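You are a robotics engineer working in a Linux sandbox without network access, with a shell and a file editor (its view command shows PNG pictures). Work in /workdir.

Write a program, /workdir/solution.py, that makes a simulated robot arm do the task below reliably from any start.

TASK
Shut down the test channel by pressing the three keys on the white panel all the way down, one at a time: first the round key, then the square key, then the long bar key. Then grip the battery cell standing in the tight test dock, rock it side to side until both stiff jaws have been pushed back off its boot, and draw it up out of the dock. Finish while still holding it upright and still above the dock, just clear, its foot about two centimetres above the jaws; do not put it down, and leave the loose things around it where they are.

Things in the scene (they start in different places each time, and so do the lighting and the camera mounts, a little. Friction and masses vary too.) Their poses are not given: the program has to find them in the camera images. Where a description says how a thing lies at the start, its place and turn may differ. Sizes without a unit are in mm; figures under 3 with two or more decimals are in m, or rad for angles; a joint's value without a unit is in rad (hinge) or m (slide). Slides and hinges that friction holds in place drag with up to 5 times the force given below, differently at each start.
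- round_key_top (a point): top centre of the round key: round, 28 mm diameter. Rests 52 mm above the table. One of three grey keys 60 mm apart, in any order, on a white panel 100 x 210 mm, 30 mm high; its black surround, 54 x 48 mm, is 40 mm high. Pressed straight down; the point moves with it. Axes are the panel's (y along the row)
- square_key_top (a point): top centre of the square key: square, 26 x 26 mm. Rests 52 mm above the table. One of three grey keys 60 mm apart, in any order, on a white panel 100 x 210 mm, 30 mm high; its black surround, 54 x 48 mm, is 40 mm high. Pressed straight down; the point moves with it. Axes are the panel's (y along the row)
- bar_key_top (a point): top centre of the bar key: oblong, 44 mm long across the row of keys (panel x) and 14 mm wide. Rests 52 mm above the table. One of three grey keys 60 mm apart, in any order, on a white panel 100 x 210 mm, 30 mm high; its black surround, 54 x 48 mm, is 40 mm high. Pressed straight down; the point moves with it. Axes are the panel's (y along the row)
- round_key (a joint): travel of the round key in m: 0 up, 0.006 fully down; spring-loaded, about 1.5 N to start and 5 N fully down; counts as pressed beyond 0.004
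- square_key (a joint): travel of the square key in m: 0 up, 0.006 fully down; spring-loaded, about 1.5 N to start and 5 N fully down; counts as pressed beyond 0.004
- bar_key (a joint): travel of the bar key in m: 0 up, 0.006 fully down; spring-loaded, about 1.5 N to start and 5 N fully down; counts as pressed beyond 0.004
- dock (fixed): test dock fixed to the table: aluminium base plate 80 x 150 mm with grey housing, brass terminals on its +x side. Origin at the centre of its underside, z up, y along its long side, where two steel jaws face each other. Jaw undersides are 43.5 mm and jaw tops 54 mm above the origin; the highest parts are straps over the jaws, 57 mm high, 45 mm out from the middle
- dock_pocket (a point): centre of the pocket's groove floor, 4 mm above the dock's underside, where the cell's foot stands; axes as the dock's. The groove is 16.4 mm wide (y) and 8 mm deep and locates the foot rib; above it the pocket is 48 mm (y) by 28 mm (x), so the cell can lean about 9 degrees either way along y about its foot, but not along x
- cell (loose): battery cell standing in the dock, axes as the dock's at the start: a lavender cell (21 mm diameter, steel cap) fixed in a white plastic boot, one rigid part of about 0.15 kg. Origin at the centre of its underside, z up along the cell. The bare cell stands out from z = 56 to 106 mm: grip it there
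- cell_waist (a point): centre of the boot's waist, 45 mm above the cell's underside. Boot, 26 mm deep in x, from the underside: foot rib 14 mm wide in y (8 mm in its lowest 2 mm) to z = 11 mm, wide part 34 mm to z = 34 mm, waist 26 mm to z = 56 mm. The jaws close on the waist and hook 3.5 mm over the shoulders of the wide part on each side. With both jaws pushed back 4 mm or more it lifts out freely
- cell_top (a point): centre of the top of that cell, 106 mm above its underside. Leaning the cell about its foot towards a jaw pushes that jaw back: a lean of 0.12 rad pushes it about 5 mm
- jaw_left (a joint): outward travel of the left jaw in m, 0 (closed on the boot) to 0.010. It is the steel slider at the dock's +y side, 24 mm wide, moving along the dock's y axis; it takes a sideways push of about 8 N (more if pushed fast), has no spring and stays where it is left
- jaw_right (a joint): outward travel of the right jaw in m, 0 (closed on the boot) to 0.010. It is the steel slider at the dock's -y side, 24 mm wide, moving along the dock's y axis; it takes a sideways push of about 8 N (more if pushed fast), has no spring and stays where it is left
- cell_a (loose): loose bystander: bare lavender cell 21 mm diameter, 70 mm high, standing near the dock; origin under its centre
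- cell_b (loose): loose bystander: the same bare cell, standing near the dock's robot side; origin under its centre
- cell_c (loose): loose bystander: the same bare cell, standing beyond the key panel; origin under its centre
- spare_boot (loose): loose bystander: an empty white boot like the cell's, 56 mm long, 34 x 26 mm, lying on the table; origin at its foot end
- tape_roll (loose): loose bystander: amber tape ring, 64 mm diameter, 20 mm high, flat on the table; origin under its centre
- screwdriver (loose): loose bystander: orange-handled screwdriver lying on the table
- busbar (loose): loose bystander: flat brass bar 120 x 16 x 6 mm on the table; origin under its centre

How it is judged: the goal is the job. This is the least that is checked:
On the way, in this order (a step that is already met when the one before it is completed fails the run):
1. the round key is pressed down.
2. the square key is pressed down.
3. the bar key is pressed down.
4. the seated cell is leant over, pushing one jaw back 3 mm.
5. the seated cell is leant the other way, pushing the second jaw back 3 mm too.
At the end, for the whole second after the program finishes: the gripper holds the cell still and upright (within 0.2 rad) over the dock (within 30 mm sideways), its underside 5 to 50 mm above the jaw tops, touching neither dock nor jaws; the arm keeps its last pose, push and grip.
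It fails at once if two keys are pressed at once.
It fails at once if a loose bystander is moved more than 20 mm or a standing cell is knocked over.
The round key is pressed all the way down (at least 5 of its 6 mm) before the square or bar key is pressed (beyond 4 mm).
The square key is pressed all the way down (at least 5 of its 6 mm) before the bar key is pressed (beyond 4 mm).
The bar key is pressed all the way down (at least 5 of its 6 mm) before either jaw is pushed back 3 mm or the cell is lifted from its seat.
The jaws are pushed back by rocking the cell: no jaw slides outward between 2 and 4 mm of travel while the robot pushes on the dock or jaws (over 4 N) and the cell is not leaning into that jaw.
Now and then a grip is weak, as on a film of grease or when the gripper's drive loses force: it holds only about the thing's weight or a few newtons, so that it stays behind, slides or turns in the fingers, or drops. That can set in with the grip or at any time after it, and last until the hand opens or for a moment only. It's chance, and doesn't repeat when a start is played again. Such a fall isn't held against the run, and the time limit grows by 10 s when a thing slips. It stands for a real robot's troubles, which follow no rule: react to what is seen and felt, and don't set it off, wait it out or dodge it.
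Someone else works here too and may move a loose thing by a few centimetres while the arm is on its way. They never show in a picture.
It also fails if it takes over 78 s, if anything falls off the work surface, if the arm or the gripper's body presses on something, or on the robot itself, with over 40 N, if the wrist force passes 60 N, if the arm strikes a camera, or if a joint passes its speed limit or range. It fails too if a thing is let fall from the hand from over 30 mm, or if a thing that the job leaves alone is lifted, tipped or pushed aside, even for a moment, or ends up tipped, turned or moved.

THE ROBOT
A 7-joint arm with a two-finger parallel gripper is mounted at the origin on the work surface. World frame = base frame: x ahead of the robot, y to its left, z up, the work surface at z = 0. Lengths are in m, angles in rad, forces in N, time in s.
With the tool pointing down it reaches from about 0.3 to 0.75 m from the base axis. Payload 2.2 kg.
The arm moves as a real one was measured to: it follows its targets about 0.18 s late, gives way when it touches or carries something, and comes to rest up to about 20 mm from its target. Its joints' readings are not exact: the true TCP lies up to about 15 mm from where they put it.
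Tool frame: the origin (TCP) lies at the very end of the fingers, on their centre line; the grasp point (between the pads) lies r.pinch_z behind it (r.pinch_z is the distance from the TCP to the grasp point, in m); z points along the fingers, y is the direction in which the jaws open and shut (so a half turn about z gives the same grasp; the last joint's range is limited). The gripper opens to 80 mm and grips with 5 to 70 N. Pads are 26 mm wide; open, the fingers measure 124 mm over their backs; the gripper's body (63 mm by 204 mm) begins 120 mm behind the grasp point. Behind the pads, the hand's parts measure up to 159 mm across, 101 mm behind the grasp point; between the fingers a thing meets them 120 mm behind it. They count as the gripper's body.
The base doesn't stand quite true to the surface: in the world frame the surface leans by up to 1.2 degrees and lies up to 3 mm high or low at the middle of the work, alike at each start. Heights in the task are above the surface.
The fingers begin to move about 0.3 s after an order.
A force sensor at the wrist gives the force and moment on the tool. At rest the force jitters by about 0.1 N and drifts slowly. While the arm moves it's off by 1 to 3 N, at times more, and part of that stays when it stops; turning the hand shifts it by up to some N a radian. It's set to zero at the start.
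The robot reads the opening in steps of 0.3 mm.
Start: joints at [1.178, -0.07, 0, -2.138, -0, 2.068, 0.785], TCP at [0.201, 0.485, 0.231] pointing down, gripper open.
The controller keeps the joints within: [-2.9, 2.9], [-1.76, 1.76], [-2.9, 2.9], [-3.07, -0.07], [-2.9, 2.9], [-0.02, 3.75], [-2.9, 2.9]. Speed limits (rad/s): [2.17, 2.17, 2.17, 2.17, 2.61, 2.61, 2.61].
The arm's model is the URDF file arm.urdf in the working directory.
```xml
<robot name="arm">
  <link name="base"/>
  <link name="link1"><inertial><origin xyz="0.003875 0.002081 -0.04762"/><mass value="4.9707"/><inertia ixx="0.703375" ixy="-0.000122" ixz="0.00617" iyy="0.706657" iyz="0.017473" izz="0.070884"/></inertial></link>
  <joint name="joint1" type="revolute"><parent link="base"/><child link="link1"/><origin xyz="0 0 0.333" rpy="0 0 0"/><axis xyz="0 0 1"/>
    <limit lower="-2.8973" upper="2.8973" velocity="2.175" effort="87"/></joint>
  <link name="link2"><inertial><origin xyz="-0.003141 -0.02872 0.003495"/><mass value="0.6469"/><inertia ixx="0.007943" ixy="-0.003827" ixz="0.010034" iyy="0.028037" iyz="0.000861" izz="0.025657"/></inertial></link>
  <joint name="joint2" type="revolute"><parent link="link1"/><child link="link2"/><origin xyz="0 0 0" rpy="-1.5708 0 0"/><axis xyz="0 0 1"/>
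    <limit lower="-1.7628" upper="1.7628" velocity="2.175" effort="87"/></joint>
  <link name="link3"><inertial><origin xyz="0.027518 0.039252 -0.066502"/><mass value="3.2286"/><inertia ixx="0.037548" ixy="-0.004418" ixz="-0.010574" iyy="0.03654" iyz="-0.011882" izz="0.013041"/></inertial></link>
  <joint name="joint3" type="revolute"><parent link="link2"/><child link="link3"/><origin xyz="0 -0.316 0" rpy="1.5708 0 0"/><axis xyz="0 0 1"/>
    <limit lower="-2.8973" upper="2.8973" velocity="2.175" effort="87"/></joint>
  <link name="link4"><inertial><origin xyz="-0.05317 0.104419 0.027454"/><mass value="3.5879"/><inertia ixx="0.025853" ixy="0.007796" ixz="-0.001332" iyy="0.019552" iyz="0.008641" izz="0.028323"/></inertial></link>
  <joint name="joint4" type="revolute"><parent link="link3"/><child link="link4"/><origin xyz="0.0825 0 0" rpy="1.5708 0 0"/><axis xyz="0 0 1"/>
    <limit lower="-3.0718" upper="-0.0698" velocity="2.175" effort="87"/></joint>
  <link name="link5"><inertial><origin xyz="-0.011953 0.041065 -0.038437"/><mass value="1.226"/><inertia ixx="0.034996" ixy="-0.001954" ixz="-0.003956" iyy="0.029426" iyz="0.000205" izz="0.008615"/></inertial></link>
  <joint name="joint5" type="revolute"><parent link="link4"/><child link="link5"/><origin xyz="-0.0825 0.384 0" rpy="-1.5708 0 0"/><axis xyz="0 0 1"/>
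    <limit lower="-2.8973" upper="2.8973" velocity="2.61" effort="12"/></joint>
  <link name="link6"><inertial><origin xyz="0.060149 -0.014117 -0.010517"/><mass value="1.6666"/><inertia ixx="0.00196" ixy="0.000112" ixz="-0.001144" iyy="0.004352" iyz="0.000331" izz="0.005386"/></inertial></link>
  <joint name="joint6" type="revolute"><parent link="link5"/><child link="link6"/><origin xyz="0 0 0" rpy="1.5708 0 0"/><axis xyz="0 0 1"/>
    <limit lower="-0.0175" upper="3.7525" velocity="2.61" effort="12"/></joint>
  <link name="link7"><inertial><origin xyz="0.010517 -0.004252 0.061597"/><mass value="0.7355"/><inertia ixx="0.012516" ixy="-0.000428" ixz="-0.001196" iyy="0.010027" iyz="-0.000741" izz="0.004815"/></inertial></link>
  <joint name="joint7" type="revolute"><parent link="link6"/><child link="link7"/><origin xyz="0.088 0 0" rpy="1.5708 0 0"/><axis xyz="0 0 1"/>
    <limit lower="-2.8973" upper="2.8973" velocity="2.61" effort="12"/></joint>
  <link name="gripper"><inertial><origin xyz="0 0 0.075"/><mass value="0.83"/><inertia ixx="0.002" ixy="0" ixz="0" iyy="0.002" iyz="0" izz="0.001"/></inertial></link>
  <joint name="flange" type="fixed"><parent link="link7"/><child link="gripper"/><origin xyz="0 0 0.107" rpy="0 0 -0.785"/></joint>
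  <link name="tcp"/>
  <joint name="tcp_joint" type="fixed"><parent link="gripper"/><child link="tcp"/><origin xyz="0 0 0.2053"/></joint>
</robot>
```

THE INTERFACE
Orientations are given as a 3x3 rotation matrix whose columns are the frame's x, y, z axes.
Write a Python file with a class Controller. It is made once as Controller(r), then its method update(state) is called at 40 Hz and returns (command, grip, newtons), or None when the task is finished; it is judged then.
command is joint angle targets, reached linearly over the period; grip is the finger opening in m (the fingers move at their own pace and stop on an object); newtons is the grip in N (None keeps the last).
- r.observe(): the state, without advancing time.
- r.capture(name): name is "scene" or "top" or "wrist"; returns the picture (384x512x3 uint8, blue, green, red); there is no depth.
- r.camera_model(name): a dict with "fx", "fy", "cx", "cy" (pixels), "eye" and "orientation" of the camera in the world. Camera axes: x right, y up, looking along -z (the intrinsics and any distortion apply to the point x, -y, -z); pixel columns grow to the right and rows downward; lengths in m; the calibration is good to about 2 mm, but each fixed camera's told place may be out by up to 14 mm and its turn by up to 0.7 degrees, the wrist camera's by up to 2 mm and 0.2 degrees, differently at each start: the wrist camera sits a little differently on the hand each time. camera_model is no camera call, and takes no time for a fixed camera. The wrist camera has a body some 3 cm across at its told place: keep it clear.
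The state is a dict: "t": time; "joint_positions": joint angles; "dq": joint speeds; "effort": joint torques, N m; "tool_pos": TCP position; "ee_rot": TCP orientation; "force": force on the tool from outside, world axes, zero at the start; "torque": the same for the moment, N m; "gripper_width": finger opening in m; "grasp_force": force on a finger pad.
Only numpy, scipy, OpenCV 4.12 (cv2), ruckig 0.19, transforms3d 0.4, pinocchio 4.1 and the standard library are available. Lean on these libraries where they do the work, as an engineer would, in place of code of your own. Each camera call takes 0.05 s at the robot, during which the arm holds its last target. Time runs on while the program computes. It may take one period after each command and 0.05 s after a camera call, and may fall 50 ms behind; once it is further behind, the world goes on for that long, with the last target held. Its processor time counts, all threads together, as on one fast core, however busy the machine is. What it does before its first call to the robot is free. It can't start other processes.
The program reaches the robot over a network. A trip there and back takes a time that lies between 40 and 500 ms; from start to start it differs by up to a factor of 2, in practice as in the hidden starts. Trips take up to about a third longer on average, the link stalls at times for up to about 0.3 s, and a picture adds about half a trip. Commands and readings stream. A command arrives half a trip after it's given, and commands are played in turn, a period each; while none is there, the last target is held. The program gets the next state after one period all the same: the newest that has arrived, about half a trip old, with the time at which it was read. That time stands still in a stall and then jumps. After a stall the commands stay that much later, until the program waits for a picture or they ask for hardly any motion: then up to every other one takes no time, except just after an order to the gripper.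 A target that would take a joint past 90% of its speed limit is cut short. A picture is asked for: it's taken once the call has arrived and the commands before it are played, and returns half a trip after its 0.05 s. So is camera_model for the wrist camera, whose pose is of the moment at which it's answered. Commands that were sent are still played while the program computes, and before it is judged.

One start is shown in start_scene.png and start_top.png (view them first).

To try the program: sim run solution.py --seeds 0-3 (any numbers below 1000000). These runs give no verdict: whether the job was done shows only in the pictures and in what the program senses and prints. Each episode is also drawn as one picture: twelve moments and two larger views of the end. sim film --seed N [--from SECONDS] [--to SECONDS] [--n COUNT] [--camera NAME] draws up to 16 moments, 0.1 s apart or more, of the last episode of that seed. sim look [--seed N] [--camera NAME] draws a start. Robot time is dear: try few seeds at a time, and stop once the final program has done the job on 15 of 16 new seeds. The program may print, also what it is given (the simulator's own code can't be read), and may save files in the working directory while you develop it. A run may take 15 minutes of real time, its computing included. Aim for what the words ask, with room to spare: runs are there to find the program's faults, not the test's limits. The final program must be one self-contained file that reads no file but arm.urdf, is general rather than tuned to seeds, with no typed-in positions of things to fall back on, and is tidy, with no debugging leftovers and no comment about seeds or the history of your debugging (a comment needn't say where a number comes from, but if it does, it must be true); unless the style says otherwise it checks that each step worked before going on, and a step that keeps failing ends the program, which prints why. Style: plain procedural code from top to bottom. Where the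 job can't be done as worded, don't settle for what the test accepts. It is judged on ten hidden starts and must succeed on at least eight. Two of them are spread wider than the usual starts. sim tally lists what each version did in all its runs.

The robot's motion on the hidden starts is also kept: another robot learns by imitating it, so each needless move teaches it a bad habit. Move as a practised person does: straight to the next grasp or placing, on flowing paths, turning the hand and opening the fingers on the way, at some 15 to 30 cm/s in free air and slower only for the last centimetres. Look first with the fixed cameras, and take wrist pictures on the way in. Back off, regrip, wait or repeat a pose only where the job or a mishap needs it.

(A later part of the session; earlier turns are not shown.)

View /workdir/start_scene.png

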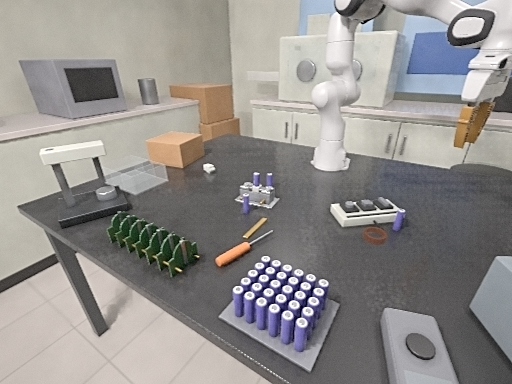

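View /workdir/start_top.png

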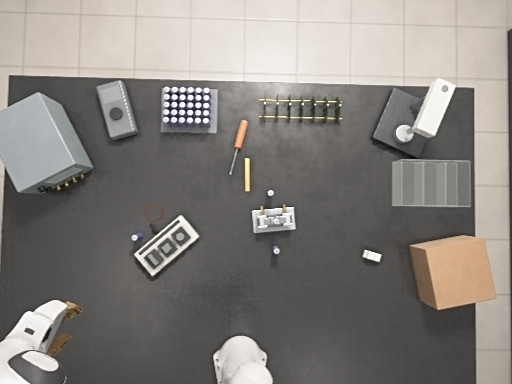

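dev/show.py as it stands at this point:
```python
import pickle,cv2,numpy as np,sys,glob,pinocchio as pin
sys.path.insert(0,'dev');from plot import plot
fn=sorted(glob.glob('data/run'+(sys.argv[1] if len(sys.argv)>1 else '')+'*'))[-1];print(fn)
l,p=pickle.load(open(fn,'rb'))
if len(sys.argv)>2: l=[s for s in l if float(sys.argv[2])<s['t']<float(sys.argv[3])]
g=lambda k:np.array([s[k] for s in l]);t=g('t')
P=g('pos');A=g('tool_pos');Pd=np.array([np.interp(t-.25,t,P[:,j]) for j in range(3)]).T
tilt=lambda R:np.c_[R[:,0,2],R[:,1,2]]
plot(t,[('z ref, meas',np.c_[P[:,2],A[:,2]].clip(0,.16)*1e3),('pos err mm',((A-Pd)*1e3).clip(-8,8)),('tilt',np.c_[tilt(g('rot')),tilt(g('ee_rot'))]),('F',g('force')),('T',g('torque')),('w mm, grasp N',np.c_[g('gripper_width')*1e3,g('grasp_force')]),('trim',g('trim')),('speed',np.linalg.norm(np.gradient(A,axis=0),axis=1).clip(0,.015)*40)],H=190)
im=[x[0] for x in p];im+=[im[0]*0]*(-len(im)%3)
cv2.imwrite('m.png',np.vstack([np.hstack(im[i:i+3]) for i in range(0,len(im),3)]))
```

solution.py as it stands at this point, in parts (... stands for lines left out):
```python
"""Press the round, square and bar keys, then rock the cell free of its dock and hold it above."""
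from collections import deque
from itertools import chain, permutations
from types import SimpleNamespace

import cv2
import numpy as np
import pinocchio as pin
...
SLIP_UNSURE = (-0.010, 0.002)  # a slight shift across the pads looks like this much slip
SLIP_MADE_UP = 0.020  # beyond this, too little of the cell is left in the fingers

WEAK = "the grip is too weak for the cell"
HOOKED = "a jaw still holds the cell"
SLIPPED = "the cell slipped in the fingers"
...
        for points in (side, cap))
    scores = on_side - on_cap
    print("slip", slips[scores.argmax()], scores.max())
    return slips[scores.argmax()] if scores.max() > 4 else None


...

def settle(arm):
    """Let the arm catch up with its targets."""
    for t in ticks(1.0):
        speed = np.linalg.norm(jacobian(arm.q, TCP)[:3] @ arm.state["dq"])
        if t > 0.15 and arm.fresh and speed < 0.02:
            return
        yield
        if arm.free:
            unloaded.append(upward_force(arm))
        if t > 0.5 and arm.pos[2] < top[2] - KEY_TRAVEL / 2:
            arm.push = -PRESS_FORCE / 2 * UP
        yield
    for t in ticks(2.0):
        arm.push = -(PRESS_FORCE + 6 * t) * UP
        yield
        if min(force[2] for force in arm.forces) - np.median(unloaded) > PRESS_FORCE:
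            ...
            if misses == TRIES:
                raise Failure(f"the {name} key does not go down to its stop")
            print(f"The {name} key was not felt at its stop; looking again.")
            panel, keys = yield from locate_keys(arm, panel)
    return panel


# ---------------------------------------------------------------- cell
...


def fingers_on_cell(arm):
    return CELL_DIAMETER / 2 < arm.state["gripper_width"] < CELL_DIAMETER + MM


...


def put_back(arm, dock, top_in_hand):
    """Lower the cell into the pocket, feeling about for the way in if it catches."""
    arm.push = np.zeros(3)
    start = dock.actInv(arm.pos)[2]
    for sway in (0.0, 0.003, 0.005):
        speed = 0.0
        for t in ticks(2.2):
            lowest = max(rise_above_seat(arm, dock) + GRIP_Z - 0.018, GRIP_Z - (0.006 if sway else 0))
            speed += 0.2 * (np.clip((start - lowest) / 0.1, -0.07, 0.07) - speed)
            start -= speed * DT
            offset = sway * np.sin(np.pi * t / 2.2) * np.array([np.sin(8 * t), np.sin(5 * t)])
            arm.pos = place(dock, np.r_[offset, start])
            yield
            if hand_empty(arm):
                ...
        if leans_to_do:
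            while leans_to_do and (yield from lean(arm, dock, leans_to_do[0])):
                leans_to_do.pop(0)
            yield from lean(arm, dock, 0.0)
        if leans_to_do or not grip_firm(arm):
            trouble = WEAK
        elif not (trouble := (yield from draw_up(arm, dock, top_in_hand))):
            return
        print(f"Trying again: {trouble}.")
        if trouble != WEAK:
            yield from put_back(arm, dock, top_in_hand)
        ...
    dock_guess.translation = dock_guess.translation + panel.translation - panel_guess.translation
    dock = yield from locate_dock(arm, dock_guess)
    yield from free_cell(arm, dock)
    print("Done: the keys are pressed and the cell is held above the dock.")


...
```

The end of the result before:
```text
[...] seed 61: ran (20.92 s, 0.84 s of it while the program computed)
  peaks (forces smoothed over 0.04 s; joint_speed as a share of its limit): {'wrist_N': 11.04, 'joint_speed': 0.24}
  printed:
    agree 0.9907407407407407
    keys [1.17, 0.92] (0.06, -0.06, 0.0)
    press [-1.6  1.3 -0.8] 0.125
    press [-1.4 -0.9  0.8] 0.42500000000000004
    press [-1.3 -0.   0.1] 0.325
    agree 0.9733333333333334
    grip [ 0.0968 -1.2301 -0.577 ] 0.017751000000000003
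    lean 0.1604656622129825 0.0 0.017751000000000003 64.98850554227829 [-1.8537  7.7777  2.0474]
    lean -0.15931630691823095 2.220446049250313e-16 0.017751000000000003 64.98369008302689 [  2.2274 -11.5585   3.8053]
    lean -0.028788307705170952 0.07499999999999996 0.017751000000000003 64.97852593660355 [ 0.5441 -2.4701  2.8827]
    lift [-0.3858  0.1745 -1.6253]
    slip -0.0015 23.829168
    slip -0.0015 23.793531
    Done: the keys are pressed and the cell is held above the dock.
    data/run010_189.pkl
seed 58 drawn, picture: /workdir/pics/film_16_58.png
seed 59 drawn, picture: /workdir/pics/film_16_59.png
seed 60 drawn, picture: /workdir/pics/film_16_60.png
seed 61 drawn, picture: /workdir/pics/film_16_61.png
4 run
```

```bash
cd /workdir; python3 dev/show.py 013 12 30; python3 -c "
import pickle,cv2,numpy as np,glob
R=[]
for r in ('009','010','011','012','013','008'):
  l,p=pickle.load(open(glob.glob(f'data/run{r}*')[0],'rb'))
  R.append(cv2.resize(p[-1][0][135:285,195:345],None,fx=4,fy=4,interpolation=cv2.INTER_CUBIC))
cv2.imwrite('m.png',np.vstack([np.hstack(R[:3]),np.hstack(R[3:])]))"
```

View /workdir/m.png

View /workdir/m2.png

```text
data/run013_854.pkl
```

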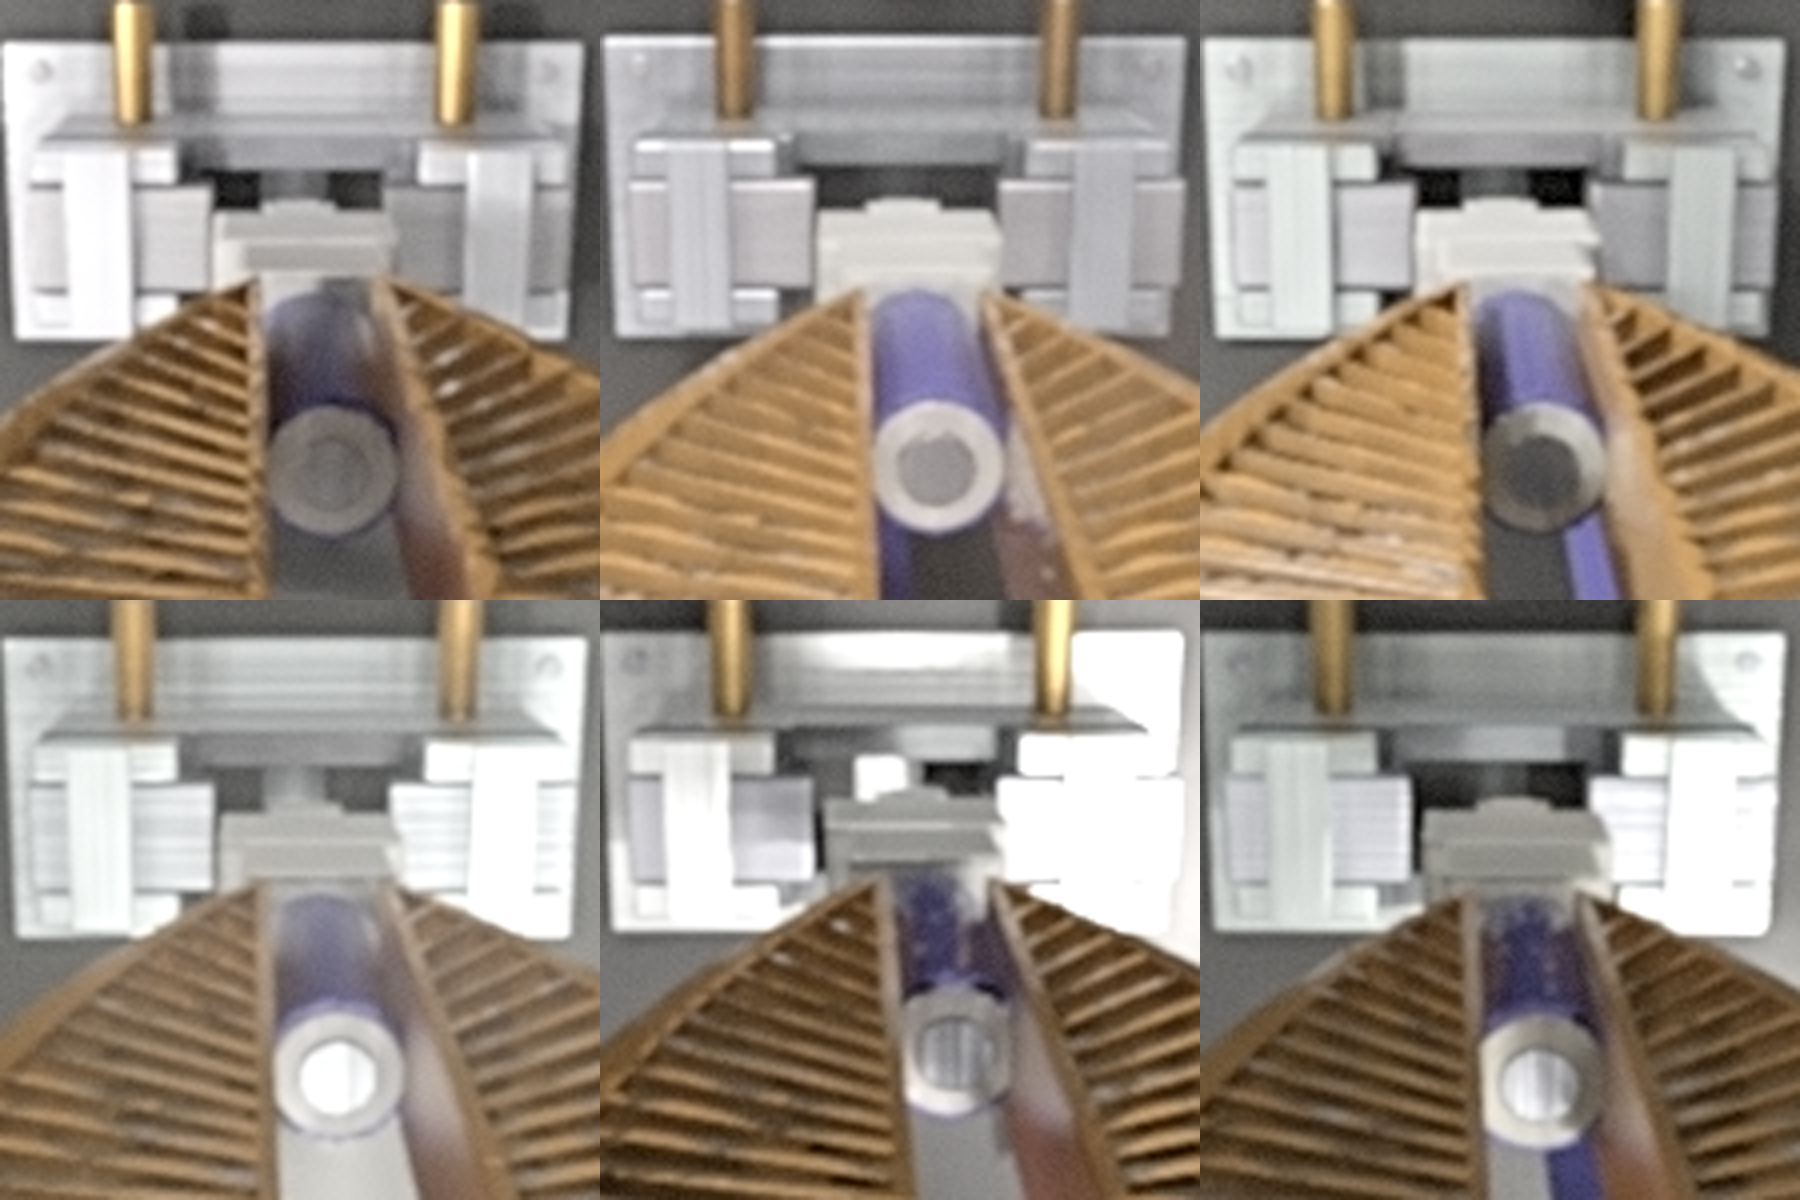

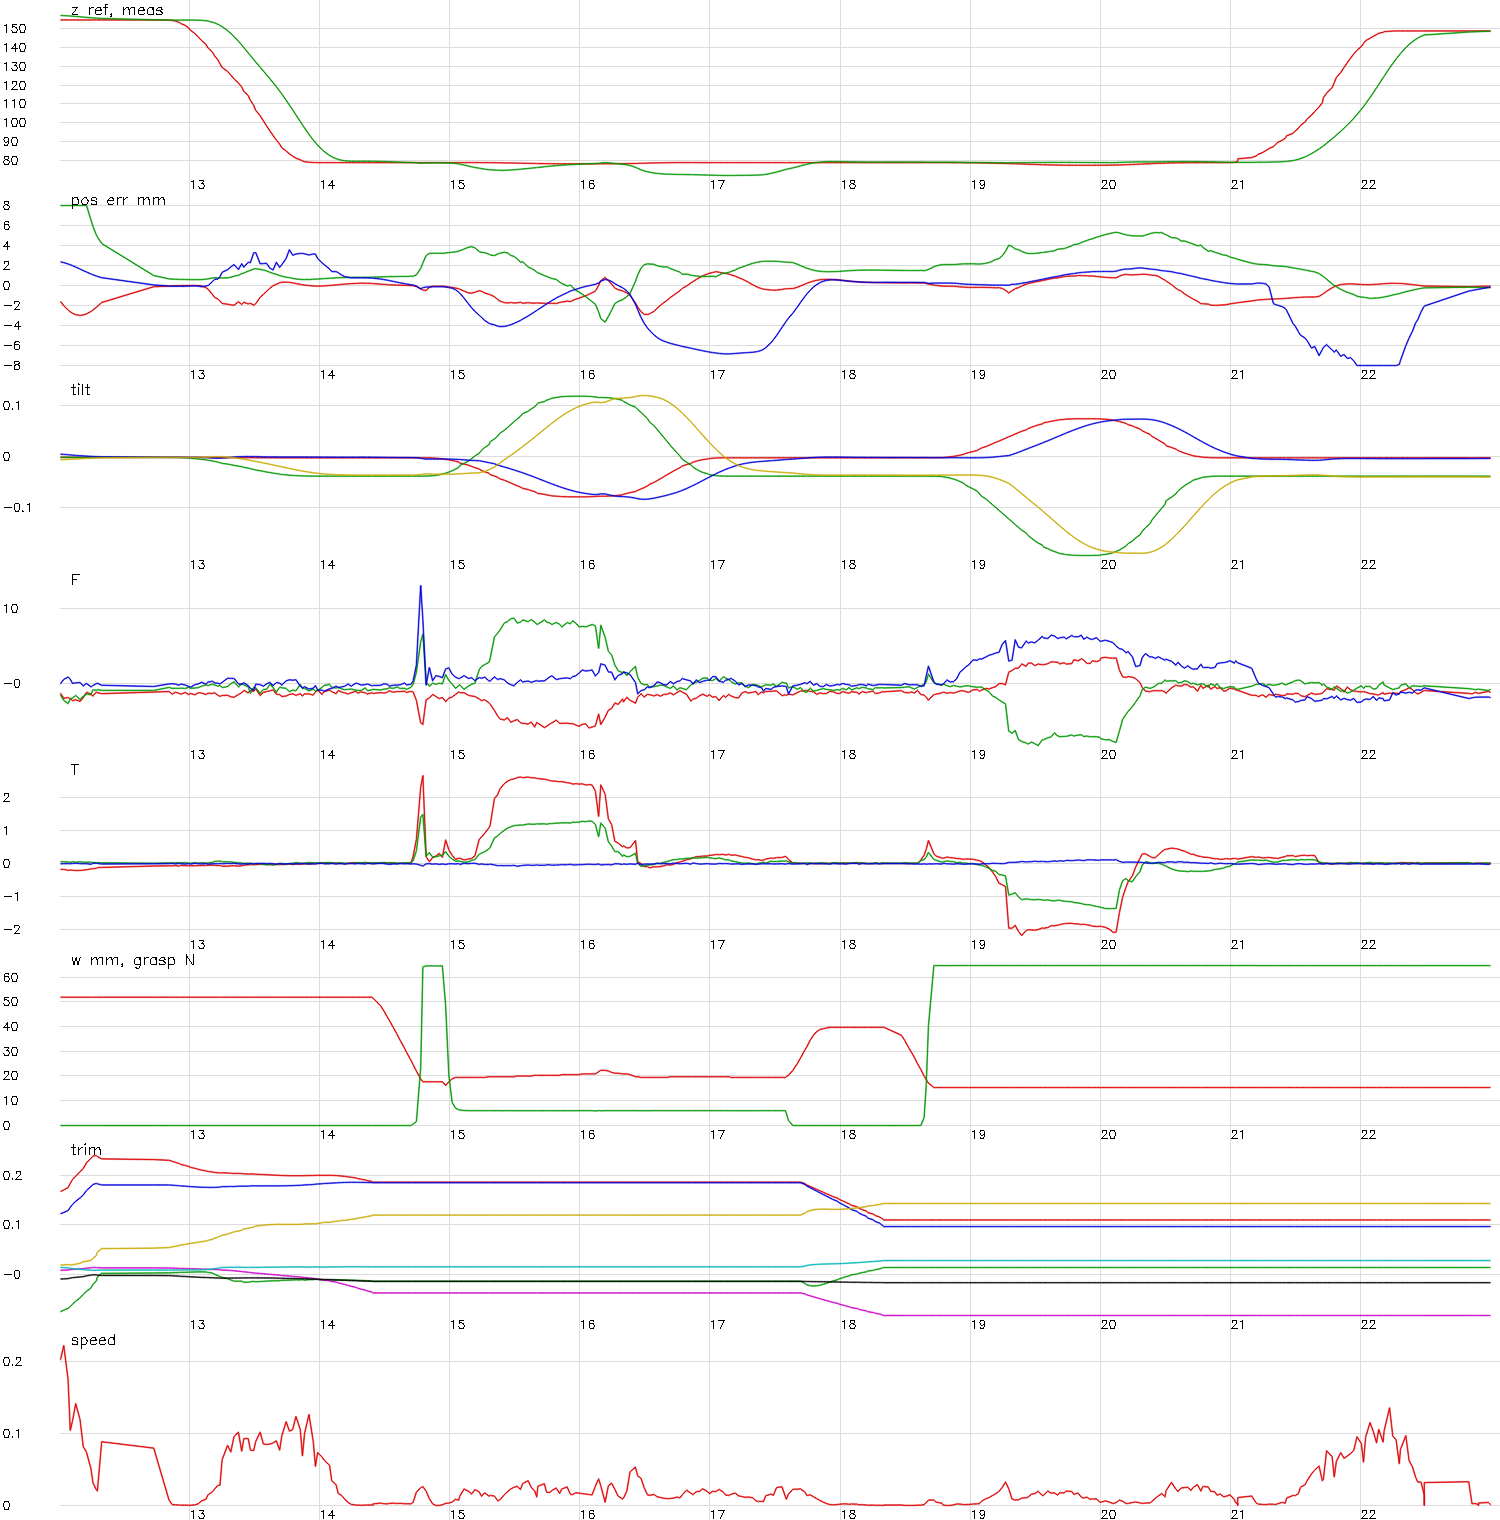

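```bash
cd /workdir; python3 - <<'E'
import re
s=open('solution.py').read()
def rep(a,b):
    global s
    assert s.count(a)==1,(a,s.count(a));s=s.replace(a,b)
s=re.sub(r'''^ *print\(["'](top|keys|agree|slip|press|grip|lean|lift|put back)["'],.*\n''','',s,flags=re.M)
rep('''    return CELL_DIAMETER / 2 < arm.state["gripper_width"] < CELL_DIAMETER + MM''','''    """The pads lie flat on the cell: neither shut on nothing nor prised apart by it."""
    return CELL_DIAMETER / 2 < arm.state["gripper_width"] < CELL_DIAMETER - MM / 2''')
rep("scores.max() > 4 else","scores.max() > 2 else")
rep('''    for t in ticks(1.0):
        speed = np.linalg.norm(jacobian(arm.q, TCP)[:3] @ arm.state["dq"])
        if t > 0.15 and arm.fresh and speed < 0.02:''','''    for t in ticks(1.2):
        speed = np.linalg.norm(jacobian(arm.q, TCP)[:3] @ arm.state["dq"])
        gap = np.linalg.norm(arm.state["tool_pos"] - arm.pos)
        if t > 0.15 and arm.fresh and speed < 0.02 and gap < 0.008:''')
rep("-(PRESS_FORCE + 6 * t) * UP","-(PRESS_FORCE + 2.5 + 6 * t) * UP")
rep("arm.push = -PRESS_FORCE / 2 * UP","arm.push = -0.7 * PRESS_FORCE * UP")
rep("    start = dock.actInv(arm.pos)[2]","    height = dock.actInv(arm.pos)[2]")
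rep('''            lowest = max(rise_above_seat(arm, dock) + GRIP_Z - 0.018, GRIP_Z - (0.006 if sway else 0))
            speed += 0.2 * (np.clip((start - lowest) / 0.1, -0.07, 0.07) - speed)
            start -= speed * DT
''','''            lowest = GRIP_Z + max(rise_above_seat(arm, dock) - 0.018, -2 * sway)
            speed += 0.2 * (np.clip((height - lowest) / 0.1, -0.07, 0.07) - speed)
            height -= speed * DT
''')
rep("np.r_[offset, start]","np.r_[offset, height]")
rep('''feeling about for the way in if it catches."""''','''feeling about for the way in if it catches.

    The wanted height never runs far below the hand, which limits the force."""''')
rep('''            panel, keys = yield from locate_keys(arm, panel)
''','''            panel, keys = yield from locate_keys(arm, panel)
        print(f"The {name} key is pressed.")
''')
rep('''            yield from lean(arm, dock, 0.0)
''','''            yield from lean(arm, dock, 0.0)
''')
rep('WEAK = "the grip is too weak for the cell"','WEAK = "the grip is too weak to rock or lift the cell"')
rep('''"""Press the round, square and bar keys, then rock the cell free of its dock and hold it above."""''','''"""Press the round, square and bar keys, then rock the cell free of its dock and hold it above.

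The top camera finds panel and dock roughly, and one wrist picture on the way in places each
exactly. Steps that take time are generators: they set what is wanted of the arm and yield once
per control period. job(), at the end of the file, runs them in order.
"""''')
rep('''    print("Done: the keys are pressed and the cell is held above the dock.")''','''    print("Done: the cell is held above the dock.")''')
rep('''        elif not (trouble := (yield from draw_up(arm, dock, top_in_hand))):
            return
''','''        else:
            trouble = yield from draw_up(arm, dock, top_in_hand)
        if trouble is None:
            return
''')
open('solution.py','w').write(s)
E
sed -n '1,60p;215,700p' solution.py; awk 'length>100' solution.py
```

```bash
cd /workdir; for s in $(seq 120 299); do p=$(sim look --seed $s --camera top | awk '{print $2}'); mv $p data/top/$s.png; done; cat > dev/t_top3.py <<'E'
import sys,pickle;sys.path.insert(0,'.')
from solution import *
from multiprocessing import Pool
np.set_printoptions(precision=3,suppress=True,linewidth=150)
c=pickle.load(open('data/p0.pkl','rb'))['top'][1]
def f(i):
    im=cv2.imread(f'data/top/{i}.png');p=find_from_above(PANEL,im,c);d=find_from_above(DOCK,im,c,[p]);r=[]
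    for th,q in ((PANEL,p),(DOCK,d)):
        r+=[search(th,im,c,q.translation,.007,[yaw_of(q.rotation)],.007)[0],*q.translation[:2],np.degrees(yaw_of(q.rotation))]
    for th,q in ((PANEL,p),(DOCK,d)):
        for u in project(c,place(q,th.edges[:,:3])): cv2.circle(im,tuple(np.int32(u.round())),0,(0,0,255) if th is PANEL else (0,255,0))
    return r+[np.hypot(*d.translation[:2]),np.hypot(*p.translation[:2]),np.linalg.norm(p.translation-d.translation)],im[120:300,100:400]
o=Pool(4).map(f,range(300));R=np.array([a for a,_ in o]);print(R.min(0),R.max(0),R.argmin(0),R.argmax(0),sep='\n')
k=list(np.argsort(R[:,0])[:5])+list(np.argsort(R[:,4])[:15])+list(R.argmin(0)[[1,2,3,5,6]])+list(R.argmax(0)[[1,2,3,5,6]])
cv2.imwrite('m.png',np.vstack([np.hstack([o[j][1] for j in k[i*5:i*5+5]]) for i in range(6)]))
E
OMP_NUM_THREADS=1 python3 dev/t_top3.py
```

View /workdir/m.png

```text
"""Press the round, square and bar keys, then rock the cell free of its dock and hold it above.

The top camera finds panel and dock roughly, and one wrist picture on the way in places each
exactly. Steps that take time are generators: they set what is wanted of the arm and yield once
per control period. job(), at the end of the file, runs them in order.
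"""
from collections import deque
from itertools import chain, permutations
from types import SimpleNamespace

import cv2
import numpy as np
import pinocchio as pin
from scipy.optimize import least_squares
from scipy.spatial.transform import Rotation

cv2.setNumThreads(1)

DT = 0.025
MM = 0.001
UP = np.array([0.0, 0.0, 1.0])
TRIES = 3

# Key panel, in its own frame.
PANEL_TOP, SURROUND_TOP, KEY_TOP, KEY_TRAVEL = 0.030, 0.040, 0.052, 0.006
KEY_X, KEY_YS = -0.008, (-0.060, 0.0, 0.060)
KEY_ORDER = ("round", "square", "bar")

# Dock and seated cell, in the dock's frame.
PLATE_TOP, FOOT_Z, JAW_TOP, CELL_TOP = 0.007, 0.004, 0.054, 0.110
CELL_DIAMETER, CAP_RADIUS, CELL_WEIGHT = 0.021, 0.0085, 1.5

# How the job is done.
SPEED = 0.28
PRESS_FORCE = 9.0
HOP = 0.020
GRIP_Z, GRIP_OPENING, GRIP_FORCE = 0.070, 0.052, 65.0
LEAN_ASKED, LEAN_WANTED, LEAN_ENOUGH = 0.175, 0.155, 0.13
LIFT = JAW_TOP - FOOT_Z + 0.020
SLIP_UNSURE = (-0.010, 0.002)  # a slight shift across the pads looks like this much slip
SLIP_MADE_UP = 0.020  # beyond this, too little of the cell is left in the fingers

WEAK = "the grip is too weak to rock or lift the cell"
HOOKED = "a jaw still holds the cell"
SLIPPED = "the cell slipped in the fingers"

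# The arm acts as springs on its joints and flange, with dry friction and some sag.
JOINT_STIFFNESS = np.array([40.0, 30.0, 50.0, 25.0, 35.0, 25.0, 10.0])
FLANGE_STIFFNESS = np.array([400.0, 400.0, 400.0, 15.0, 15.0, 15.0])
JOINT_FRICTION = np.array([0.75, 1.18, 0.6, 1.0, 0.72, 0.55, 0.5])
JOINT_BIAS = np.array([-0.3, -0.48, -0.1, -0.16, 0.0, -0.2, 0.0])
SAG_FORCE = 2.8
MOVING_JOINTS = [0, 1, 3, 4, 5, 6]

MODEL = pin.buildModelFromUrdf("arm.urdf")
DATA = MODEL.createData()
TCP, FLANGE = MODEL.getFrameId("tcp"), MODEL.getFrameId("gripper")


class Failure(Exception):
    """Rough pose of a thing within the arm's reach and away from the taken poses."""
    def allowed(places):
        free = abs(np.hypot(places[:, 0], places[:, 1]) - 0.55) < 0.29
        for pose in taken:
            free &= np.hypot(*(places - pose.translation).T[:2]) > 0.11
        return free

    score, pose = search(thing, image, cam, [0.5, 0, 0], 0.45,
                         np.radians(np.arange(-80, 81, 8)), 0.007, allowed)
    if score < 0.2:
        raise Failure(f"the {thing.name} is not in the top picture")
    return pose


def find_from_wrist(thing, image, cam, guess):
    """Exact pose of a thing near its guess, or None if the picture does not bear one out."""
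    yaws = yaw_of(guess.rotation) + np.radians(np.arange(-10, 11, 2.5))
    _, pose = search(thing, image, cam, guess.translation, 0.05, yaws, 0.002)
    agreement, pose = fit_edges(thing, grey(image), cam, pose)
    plausible = abs(pose.translation[2]) < 0.03 and pose.rotation[2, 2] > np.cos(0.08)
    return pose if agreement > 0.5 and plausible else None


def read_keys(image, cam, panel):
    """Top centre of each key by name, or None if their shapes cannot be told apart."""
    picture = grey(image)
    shifts = [[x * MM, y * MM, 0, 0, 0, 0] for x in np.arange(-2, 2.1, 0.5)
              for y in np.arange(-2, 2.1, 0.5)]
    scores = {}
    for y in KEY_YS:
        outlines = {"round": circle(KEY_X, y, KEY_TOP, 0.014),
                    "square": rectangle(KEY_X, y, KEY_TOP, 0.013, 0.013, 0.002),
                    "bar": rectangle(KEY_X, y, KEY_TOP, 0.022, 0.007, 0.002)}
        for name, outline in outlines.items():
            edges = np.vstack([outline + shift for shift in shifts])
            steps = edge_steps(picture, cam, panel, edges, 0)[3].reshape(len(shifts), -1)
            scores[name, y] = np.sqrt(np.clip(steps, 0, None)).mean(axis=1).max()
    ranked = sorted(((sum(scores[pair] for pair in zip(KEY_ORDER, ys)), ys)
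                     for ys in permutations(KEY_YS)), reverse=True)
    if ranked[0][0] < 1.05 * ranked[1][0]:
        return None
    return {name: place(panel, [KEY_X, y, KEY_TOP]) for name, y in zip(KEY_ORDER, ranked[0][1])}


def find_fallen_top(image, cam, dock):
    """Sideways offset of the top of a cell that leans in the dock, or None if it is not there."""
    shifts = MM * np.array([[x, y, z, 0, 0, 0] for x in range(-8, 9) for y in range(-48, 49)
                            for z in (-4, 10)])
    edges = (shifts[:, None] + circle(0, 0, CELL_TOP, CAP_RADIUS, 9)).reshape(-1, 6)
    steps = edge_steps(grey(image), cam, dock, edges, 0)[3].reshape(len(shifts), -1)
    scores = np.clip(steps, -0.1, 0.1).mean(axis=1)
    return shifts[scores.argmax(), 1] if scores.max() > 0.05 else None


def find_slip(image, cam, top):
    """How far the held cell has slid down from the pose top of its cap, or None if it is gone.

    The cap is dull in the hand's shadow, so this goes by where the lavender side ends."""
    lavender = np.clip(image[..., 0].astype(np.float32) - image[..., 1], 0, 25)
    rim = [CAP_RADIUS * np.array([np.cos(a), np.sin(a), 0]) for a in np.linspace(-0.6, 0.6, 7)]
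    side = np.array([point - [0, 0, z * MM] for point in rim for z in range(1, 14)])
    cap = np.array([point - [x * MM, 0, 0] for point in rim for x in range(1, 8)])
    slips = MM * np.arange(-40, 45, 0.5)
    on_side, on_cap = (
        sample(lavender, project(cam, place(top, points - slips[:, None, None] * UP))).mean(axis=1)
        for points in (side, cap))
    scores = on_side - on_cap
    return slips[scores.argmax()] if scores.max() > 2 else None


# ---------------------------------------------------------------- arm

def jacobian(q, frame):
    return pin.computeFrameJacobian(MODEL, DATA, q, frame, pin.LOCAL_WORLD_ALIGNED)


def inverse_kinematics(q, pos, rot):
    q = q.copy()
    for _ in range(3):
        pin.framesForwardKinematics(MODEL, DATA, q)
        now = DATA.oMf[TCP]
        error = np.r_[pos - now.translation, pin.log3(rot @ now.rotation.T)]
        q[MOVING_JOINTS] += np.linalg.solve(jacobian(q, TCP)[:, MOVING_JOINTS], error)
    if np.any(q < MODEL.lowerPositionLimit + 0.05) or np.any(q > MODEL.upperPositionLimit - 0.05):
        raise Failure("a pose is out of the arm's reach")
    return q


def tool_pose(state):
    return pin.SE3(state["ee_rot"], state["tool_pos"])


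def make_arm(r):
    """The arm's readings, what is being asked of it, and the memory of its servo."""
    state = r.observe()
    cam = r.camera_model("wrist")
    q, pos, rot = (state[key].copy() for key in ("joint_positions", "tool_pos", "ee_rot"))
    return SimpleNamespace(
        r=r, state=state, fresh=True, forces=deque([state["force"]], maxlen=3),
        lens=cam, mount=tool_pose(state).actInv(pin.SE3(cam["orientation"], cam["eye"])),
        pos=pos, rot=rot, push=np.zeros(3), opening=0.08, grip=20.0, free=True,
        q=q, past=deque([q] * 24, maxlen=24), heading=np.zeros(7), effort=np.zeros(7),
        accel=np.zeros(7), trim=np.zeros(7))


def take_reading(arm, state):
    arm.fresh = state["t"] > arm.state["t"]
    arm.state = state
    if arm.fresh:
        arm.forces.append(state["force"])


def command(arm):
    """Joint targets that bring the tool to arm.pos and arm.rot, pushing with arm.push.

    The targets lead the wanted joint angles by the stretch that the arm's springs need to
    overcome friction and sag and to give the push. In free air the rest is trimmed away; as the
    delay varies, the error is taken to the nearest of the recently wanted poses."""
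    q = inverse_kinematics(arm.q, arm.pos, arm.rot)
    flange = jacobian(q, FLANGE)
    stiffness = np.diag(JOINT_STIFFNESS) + flange.T * FLANGE_STIFFNESS @ flange

    arm.heading = np.clip(arm.heading + (q - arm.q) / 0.001, -1, 1)
    arm.accel += 0.25 * ((q - 2 * arm.q + arm.past[-2]) / DT ** 2 - arm.accel)
    effort = (arm.heading * JOINT_FRICTION + jacobian(q, TCP)[:3].T @ arm.push
              + pin.crba(MODEL, DATA, q) @ arm.accel)
    arm.effort += 0.3 * (effort - arm.effort)
    arm.past.append(q)
    arm.q = q
    if arm.free and arm.fresh:
        past = np.array(arm.past)
        errors = past[:-7] - arm.state["joint_positions"]
        error = errors[np.linalg.norm(errors, axis=1).argmin()]
        calm = 1 / (1 + (np.linalg.norm(past[-1] - past[0]) / 0.1) ** 2)
        arm.trim = np.clip(arm.trim + 0.5 * DT * calm * stiffness @ error,
                           -1.5 * JOINT_FRICTION, 1.5 * JOINT_FRICTION)

    torque = arm.effort + arm.trim + JOINT_BIAS + SAG_FORCE * flange[2]
    return q + np.linalg.solve(stiffness, torque), arm.opening, arm.grip


def upward_force(arm):
    return np.median([force[2] for force in arm.forces])


def ticks(seconds):
    """The time at the end of each period within the given time."""
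    return DT * np.arange(1, int(np.ceil(seconds / DT)) + 1)


def progress(t, span):
    """Share of a move done at time t: a steady speed between two smooth ramps."""
    ramp = min(0.5, span / 2)

    def run_up(s):
        u = np.clip(s / ramp, 0, 1)
        return ramp * (u ** 3 - u ** 4 / 2) + max(s - ramp, 0)

    return (run_up(t) - run_up(t - span + ramp)) / (span - ramp)


def glide(arm, legs, rot=None):
    """Go through overlapping legs (goal, start time, duration), so that corners are rounded."""
    start, start_rot = arm.pos, arm.rot
    shifts = np.diff([start] + [goal for goal, _, _ in legs], axis=0)
    twist = np.zeros(3) if rot is None else pin.log3(rot @ start_rot.T)
    end = max(begin + span for _, begin, span in legs)
    for t in ticks(end):
        arm.pos = start + np.array([progress(t - begin, span) for _, begin, span in legs]) @ shifts
        arm.rot = pin.exp3(twist * progress(t, end)) @ start_rot
        yield t


def settle(arm):
    """Let the arm catch up with its targets."""
    for t in ticks(1.2):
        speed = np.linalg.norm(jacobian(arm.q, TCP)[:3] @ arm.state["dq"])
        gap = np.linalg.norm(arm.state["tool_pos"] - arm.pos)
        if t > 0.15 and arm.fresh and speed < 0.02 and gap < 0.008:
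            return
        yield


def photograph(arm):
    """A wrist picture and the camera that took it."""
    image = arm.r.capture("wrist")
    take_reading(arm, arm.r.observe())
    pose = tool_pose(arm.state) * arm.mount
    return image, dict(arm.lens, eye=pose.translation, orientation=pose.rotation)


def go_to_view(arm, pose, height, opening):
    """Rise clear of what stands about, then hover where the fingers leave a thing in view."""
    rot = hand_down(pose)
    goal = pose.translation - 0.025 * rot[:, 0] + height * UP
    corner = np.r_[arm.pos[:2], max(goal[2], arm.pos[2])]
    wait = 0.35 if corner[2] - arm.pos[2] > 0.02 else 0.0
    span = 0.5 + max(np.linalg.norm(goal - corner) / SPEED,
                     np.linalg.norm(pin.log3(rot @ arm.rot.T)) / 1.2)
    arm.push = np.zeros(3)
    for t in glide(arm, [(corner, 0, 0.85), (goal, wait, span)], rot):
        if t > 2 * wait:
            arm.opening, arm.free = opening, True
        yield
    yield from settle(arm)


# ---------------------------------------------------------------- keys

def locate_keys(arm, guess):
    for height in (0.14, 0.18, 0.12):
        yield from go_to_view(arm, guess, height, 0.0)
        image, cam = photograph(arm)
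        panel = find_from_wrist(PANEL, image, cam, guess)
        if panel is not None:
            guess = panel
            keys = read_keys(image, cam, panel)
            if keys is not None:
                return panel, keys
    raise Failure("the keys cannot be made out in the wrist pictures")


def press(arm, top, rot):
    """Arc over to a key with the fingers shut and push it to its stop; True if it got there."""
    above, bottom = top + HOP * UP, top - KEY_TRAVEL * UP
    if arm.pos[2] < above[2]:
        across = 0.45 + np.linalg.norm((top - arm.pos)[:2]) / 0.22
        legs = [(np.r_[arm.pos[:2], above[2]], 0, 0.45), (above, 0.22, across),
                (bottom, across + 0.1, 0.65)]
    else:
        legs = [(above, 0, 0.8), (bottom, 0.55, 0.65)]
    arm.push = np.zeros(3)
    unloaded = deque(maxlen=10)
    for t in glide(arm, legs, rot):
        arm.free = t > 0.5 and arm.pos[2] > top[2] + 0.003
        if arm.free:
            unloaded.append(upward_force(arm))
        if t > 0.5 and arm.pos[2] < top[2] - KEY_TRAVEL / 2:
            arm.push = -0.7 * PRESS_FORCE * UP
        yield
    for t in ticks(2.0):
        arm.push = -(PRESS_FORCE + 2.5 + 6 * t) * UP
        yield
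        if min(force[2] for force in arm.forces) - np.median(unloaded) > PRESS_FORCE:
            miss = rot.T @ (arm.state["tool_pos"] - bottom)
            return abs(miss[0]) < 0.012 and abs(miss[1]) < 0.006 and -0.004 < miss[2] < 0.006
    return False


def press_keys(arm, guess):
    """Press the keys in order; returns the panel's pose."""
    panel, keys = yield from locate_keys(arm, guess)
    for name in KEY_ORDER:
        misses = 0
        while not (yield from press(arm, keys[name], hand_down(panel))):
            misses += 1
            if misses == TRIES:
                raise Failure(f"the {name} key does not go down to its stop")
            print(f"The {name} key was not felt at its stop; looking again.")
            panel, keys = yield from locate_keys(arm, panel)
        print(f"The {name} key is pressed.")
    return panel


# ---------------------------------------------------------------- cell

def locate_dock(arm, guess):
    for height in (0.15, 0.19, 0.17):
        yield from go_to_view(arm, guess, height, GRIP_OPENING)
        image, cam = photograph(arm)
        dock = find_from_wrist(DOCK, image, cam, guess)
        if dock is not None:
            return dock
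    raise Failure("the dock cannot be made out in the wrist pictures")


def hand_empty(arm):
    return arm.state["gripper_width"] < CELL_DIAMETER / 2


def fingers_on_cell(arm):
    """The pads lie flat on the cell: neither shut on nothing nor prised apart by it."""
    return CELL_DIAMETER / 2 < arm.state["gripper_width"] < CELL_DIAMETER - MM / 2


def grip_firm(arm):
    return fingers_on_cell(arm) and arm.state["grasp_force"] > 0.6 * GRIP_FORCE


def rise_above_seat(arm, dock):
    """How far the hand is above where it holds the seated cell."""
    return dock.actInv(arm.state["tool_pos"])[2] - GRIP_Z


def look_at_slip(arm, top_in_hand):
    image, cam = photograph(arm)
    return find_slip(image, cam, tool_pose(arm.state) * top_in_hand)


def grip_cell(arm, dock, offset=0.0):
    """Lower the open hand around the cell and close it; returns its top in the tool's frame.

    A cell whose top leans off to one side is passed on that side and swept upright."""
    goal = place(dock, [0, 0, GRIP_Z])
    rise = rise_above_seat(arm, dock)
    arm.push, arm.free = np.zeros(3), True
    if rise > 0.02:
        legs = [(place(dock, [0, offset / 2, GRIP_Z + min(rise, 0.05)]), 0, 0.65),
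                (place(dock, [0, offset / 2, GRIP_Z]), 0.3, 0.9)]
        if offset:
            legs.append((goal, 1.0, 0.6))
    else:
        legs = [(goal, 0, 0.3)]
    yield from glide(arm, legs, hand_down(dock))
    arm.opening, arm.grip = 0.0, GRIP_FORCE
    for t in ticks(1.5):
        arm.free = t < 0.45
        yield
        if grip_firm(arm):
            break
    if hand_empty(arm):
        raise Failure("the fingers closed on nothing: the cell is not standing in the dock")
    return tool_pose(arm.state).actInv(dock * pin.SE3(np.eye(3), CELL_TOP * UP))


def open_hand(arm, opening):
    arm.opening, arm.push = opening, np.zeros(3)
    for _ in ticks(2.0):
        yield
        if arm.state["gripper_width"] > opening - 0.01:
            return
    raise Failure("the fingers do not open")


def grip_again(arm, dock):
    """Take a new grip on the cell, looking for it first if it has left the fingers."""
    if not hand_empty(arm):
        yield from open_hand(arm, 0.04)
        return (yield from grip_cell(arm, dock))
    yield from glide(arm, [(place(dock, [0, 0, GRIP_Z + LIFT]), 0, 0.4)])
    yield from open_hand(arm, 0.08)
    offset = find_fallen_top(*photograph(arm), dock)
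    if offset is None:
        raise Failure("the cell has fallen and is not standing in the dock")
    return (yield from grip_cell(arm, dock, offset))


def lean(arm, dock, angle):
    """Turn hand and cell together about the cell's foot; True if the cell was felt to get there.

    The foot is kept pressed into its groove, and the sideways shove grows while a jaw holds out."""
    upright, side = hand_down(dock), np.sign(angle)
    axis, along, normal = dock.rotation.T
    foot = place(dock, [0, 0, FOOT_Z])
    start = pin.log3(arm.rot @ upright.T) @ axis
    span = 0.5 + abs(angle - start) / (0.25 if side else 0.35)
    for t in ticks(span + 1.3):
        asked = start + (angle - start) * progress(t, span)
        arm.pos = foot + pin.exp3(asked * axis) @ normal * (GRIP_Z - FOOT_Z)
        arm.rot = pin.exp3(asked * axis) @ upright
        shove = 11 * np.clip(side * asked / 0.05, 0, 1) + 12 * max(t - span, 0)
        arm.push = -side * shove * along - 3 * normal
        yield
        if side and not fingers_on_cell(arm):
            return False
        reached = pin.log3(arm.state["ee_rot"] @ upright.T) @ axis
        if t >= span and (side * reached > LEAN_WANTED if side else abs(reached) < 0.03):
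            break
    return side * reached > LEAN_ENOUGH


def raise_hand(arm, legs, unloaded):
    """Carry the cell up; returns what went wrong on the way, or None."""
    for _ in chain(glide(arm, legs), settle(arm)):
        yield
        if upward_force(arm) - unloaded < -15:
            return HOOKED
        if not grip_firm(arm):
            return SLIPPED
    return HOOKED if arm.pos[2] - arm.state["tool_pos"][2] > 0.012 else None


def draw_up(arm, dock, top_in_hand):
    """Lift the cell clear and see that it stays put; returns what went wrong, or None."""
    unloaded = upward_force(arm)
    arm.push = CELL_WEIGHT * UP
    legs = [(place(dock, [0, 0, GRIP_Z + 0.015]), 0, 0.7),
            (place(dock, [0, 0, GRIP_Z + LIFT]), 0.35, 1.0)]
    if trouble := (yield from raise_hand(arm, legs, unloaded)):
        return trouble
    slip = look_at_slip(arm, top_in_hand)
    if slip is None or slip > SLIP_MADE_UP:
        return SLIPPED
    correction = slip - np.clip(slip, *SLIP_UNSURE)
    if abs(correction) > 0.005:
        legs = [(place(dock, [0, 0, GRIP_Z + LIFT + correction]), 0, 0.5)]
        if trouble := (yield from raise_hand(arm, legs, unloaded)):
            return trouble
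    else:
        yield from ticks(0.2)
    later = look_at_slip(arm, top_in_hand)
    return None if later is not None and later - slip < 0.0025 and grip_firm(arm) else SLIPPED


def put_back(arm, dock, top_in_hand):
    """Lower the cell into the pocket, feeling about for the way in if it catches.

    The wanted height never runs far below the hand, which limits the force."""
    arm.push = np.zeros(3)
    height = dock.actInv(arm.pos)[2]
    for sway in (0.0, 0.003, 0.005):
        speed = 0.0
        for t in ticks(2.2):
            lowest = GRIP_Z + max(rise_above_seat(arm, dock) - 0.018, -2 * sway)
            speed += 0.2 * (np.clip((height - lowest) / 0.1, -0.07, 0.07) - speed)
            height -= speed * DT
            offset = sway * np.sin(np.pi * t / 2.2) * np.array([np.sin(8 * t), np.sin(5 * t)])
            arm.pos = place(dock, np.r_[offset, height])
            yield
            if hand_empty(arm):
                return
            if t > 0.5 and not sway and rise_above_seat(arm, dock) < 0.004:
                break
        slip = look_at_slip(arm, top_in_hand)
        if slip is None or rise_above_seat(arm, dock) - slip < 0.012:
            return
    raise Failure("the cell does not go back into the dock for a new grip")


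def free_cell(arm, dock):
    """Grip the cell, rock both jaws back and draw it up, taking up again where it goes wrong."""
    leans_to_do = [LEAN_ASKED, -LEAN_ASKED]
    top_in_hand = yield from grip_cell(arm, dock)
    for _ in range(2 * TRIES):
        if leans_to_do:
            while leans_to_do and (yield from lean(arm, dock, leans_to_do[0])):
                leans_to_do.pop(0)
            yield from lean(arm, dock, 0.0)
        if leans_to_do or not grip_firm(arm):
            trouble = WEAK
        else:
            trouble = yield from draw_up(arm, dock, top_in_hand)
        if trouble is None:
            return
        print(f"Trying again: {trouble}.")
        if trouble != WEAK:
            yield from put_back(arm, dock, top_in_hand)
        if trouble == HOOKED:
            leans_to_do = [LEAN_ASKED, -LEAN_ASKED]
        top_in_hand = yield from grip_again(arm, dock)
    raise Failure(f"the cell cannot be drawn out: {trouble}")


# ---------------------------------------------------------------- the job

def job(arm):
    image, cam = arm.r.capture("top"), arm.r.camera_model("top")
    panel_guess = find_from_above(PANEL, image, cam)
    dock_guess = find_from_above(DOCK, image, cam, [panel_guess])

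    panel = yield from press_keys(arm, panel_guess)

    # The top camera's error at the panel is much the same at the dock.
    dock_guess.translation = dock_guess.translation + panel.translation - panel_guess.translation
    dock = yield from locate_dock(arm, dock_guess)
    yield from free_cell(arm, dock)
    print("Done: the cell is held above the dock.")


class Controller:
    def __init__(self, r):
        self.arm = make_arm(r)
        self.steps = job(self.arm)

    def update(self, state):
        take_reading(self.arm, state)
        try:
            next(self.steps)
            return command(self.arm)
        except StopIteration:
            return None
        except Failure as failure:
            print(f"Stopped: {failure}.")
            return None
```

```text
[  0.535   0.368   0.031 -48.      0.307   0.402  -0.375 -24.      0.43    0.443   0.213]
[ 0.894  0.661  0.35  48.     0.586  0.707 -0.027 24.     0.741  0.707  0.644]
[156 264  73  82  60   0  17   4   0 159 140]
[  5 119  63  47 154 122  12   1 118 176 156]
```

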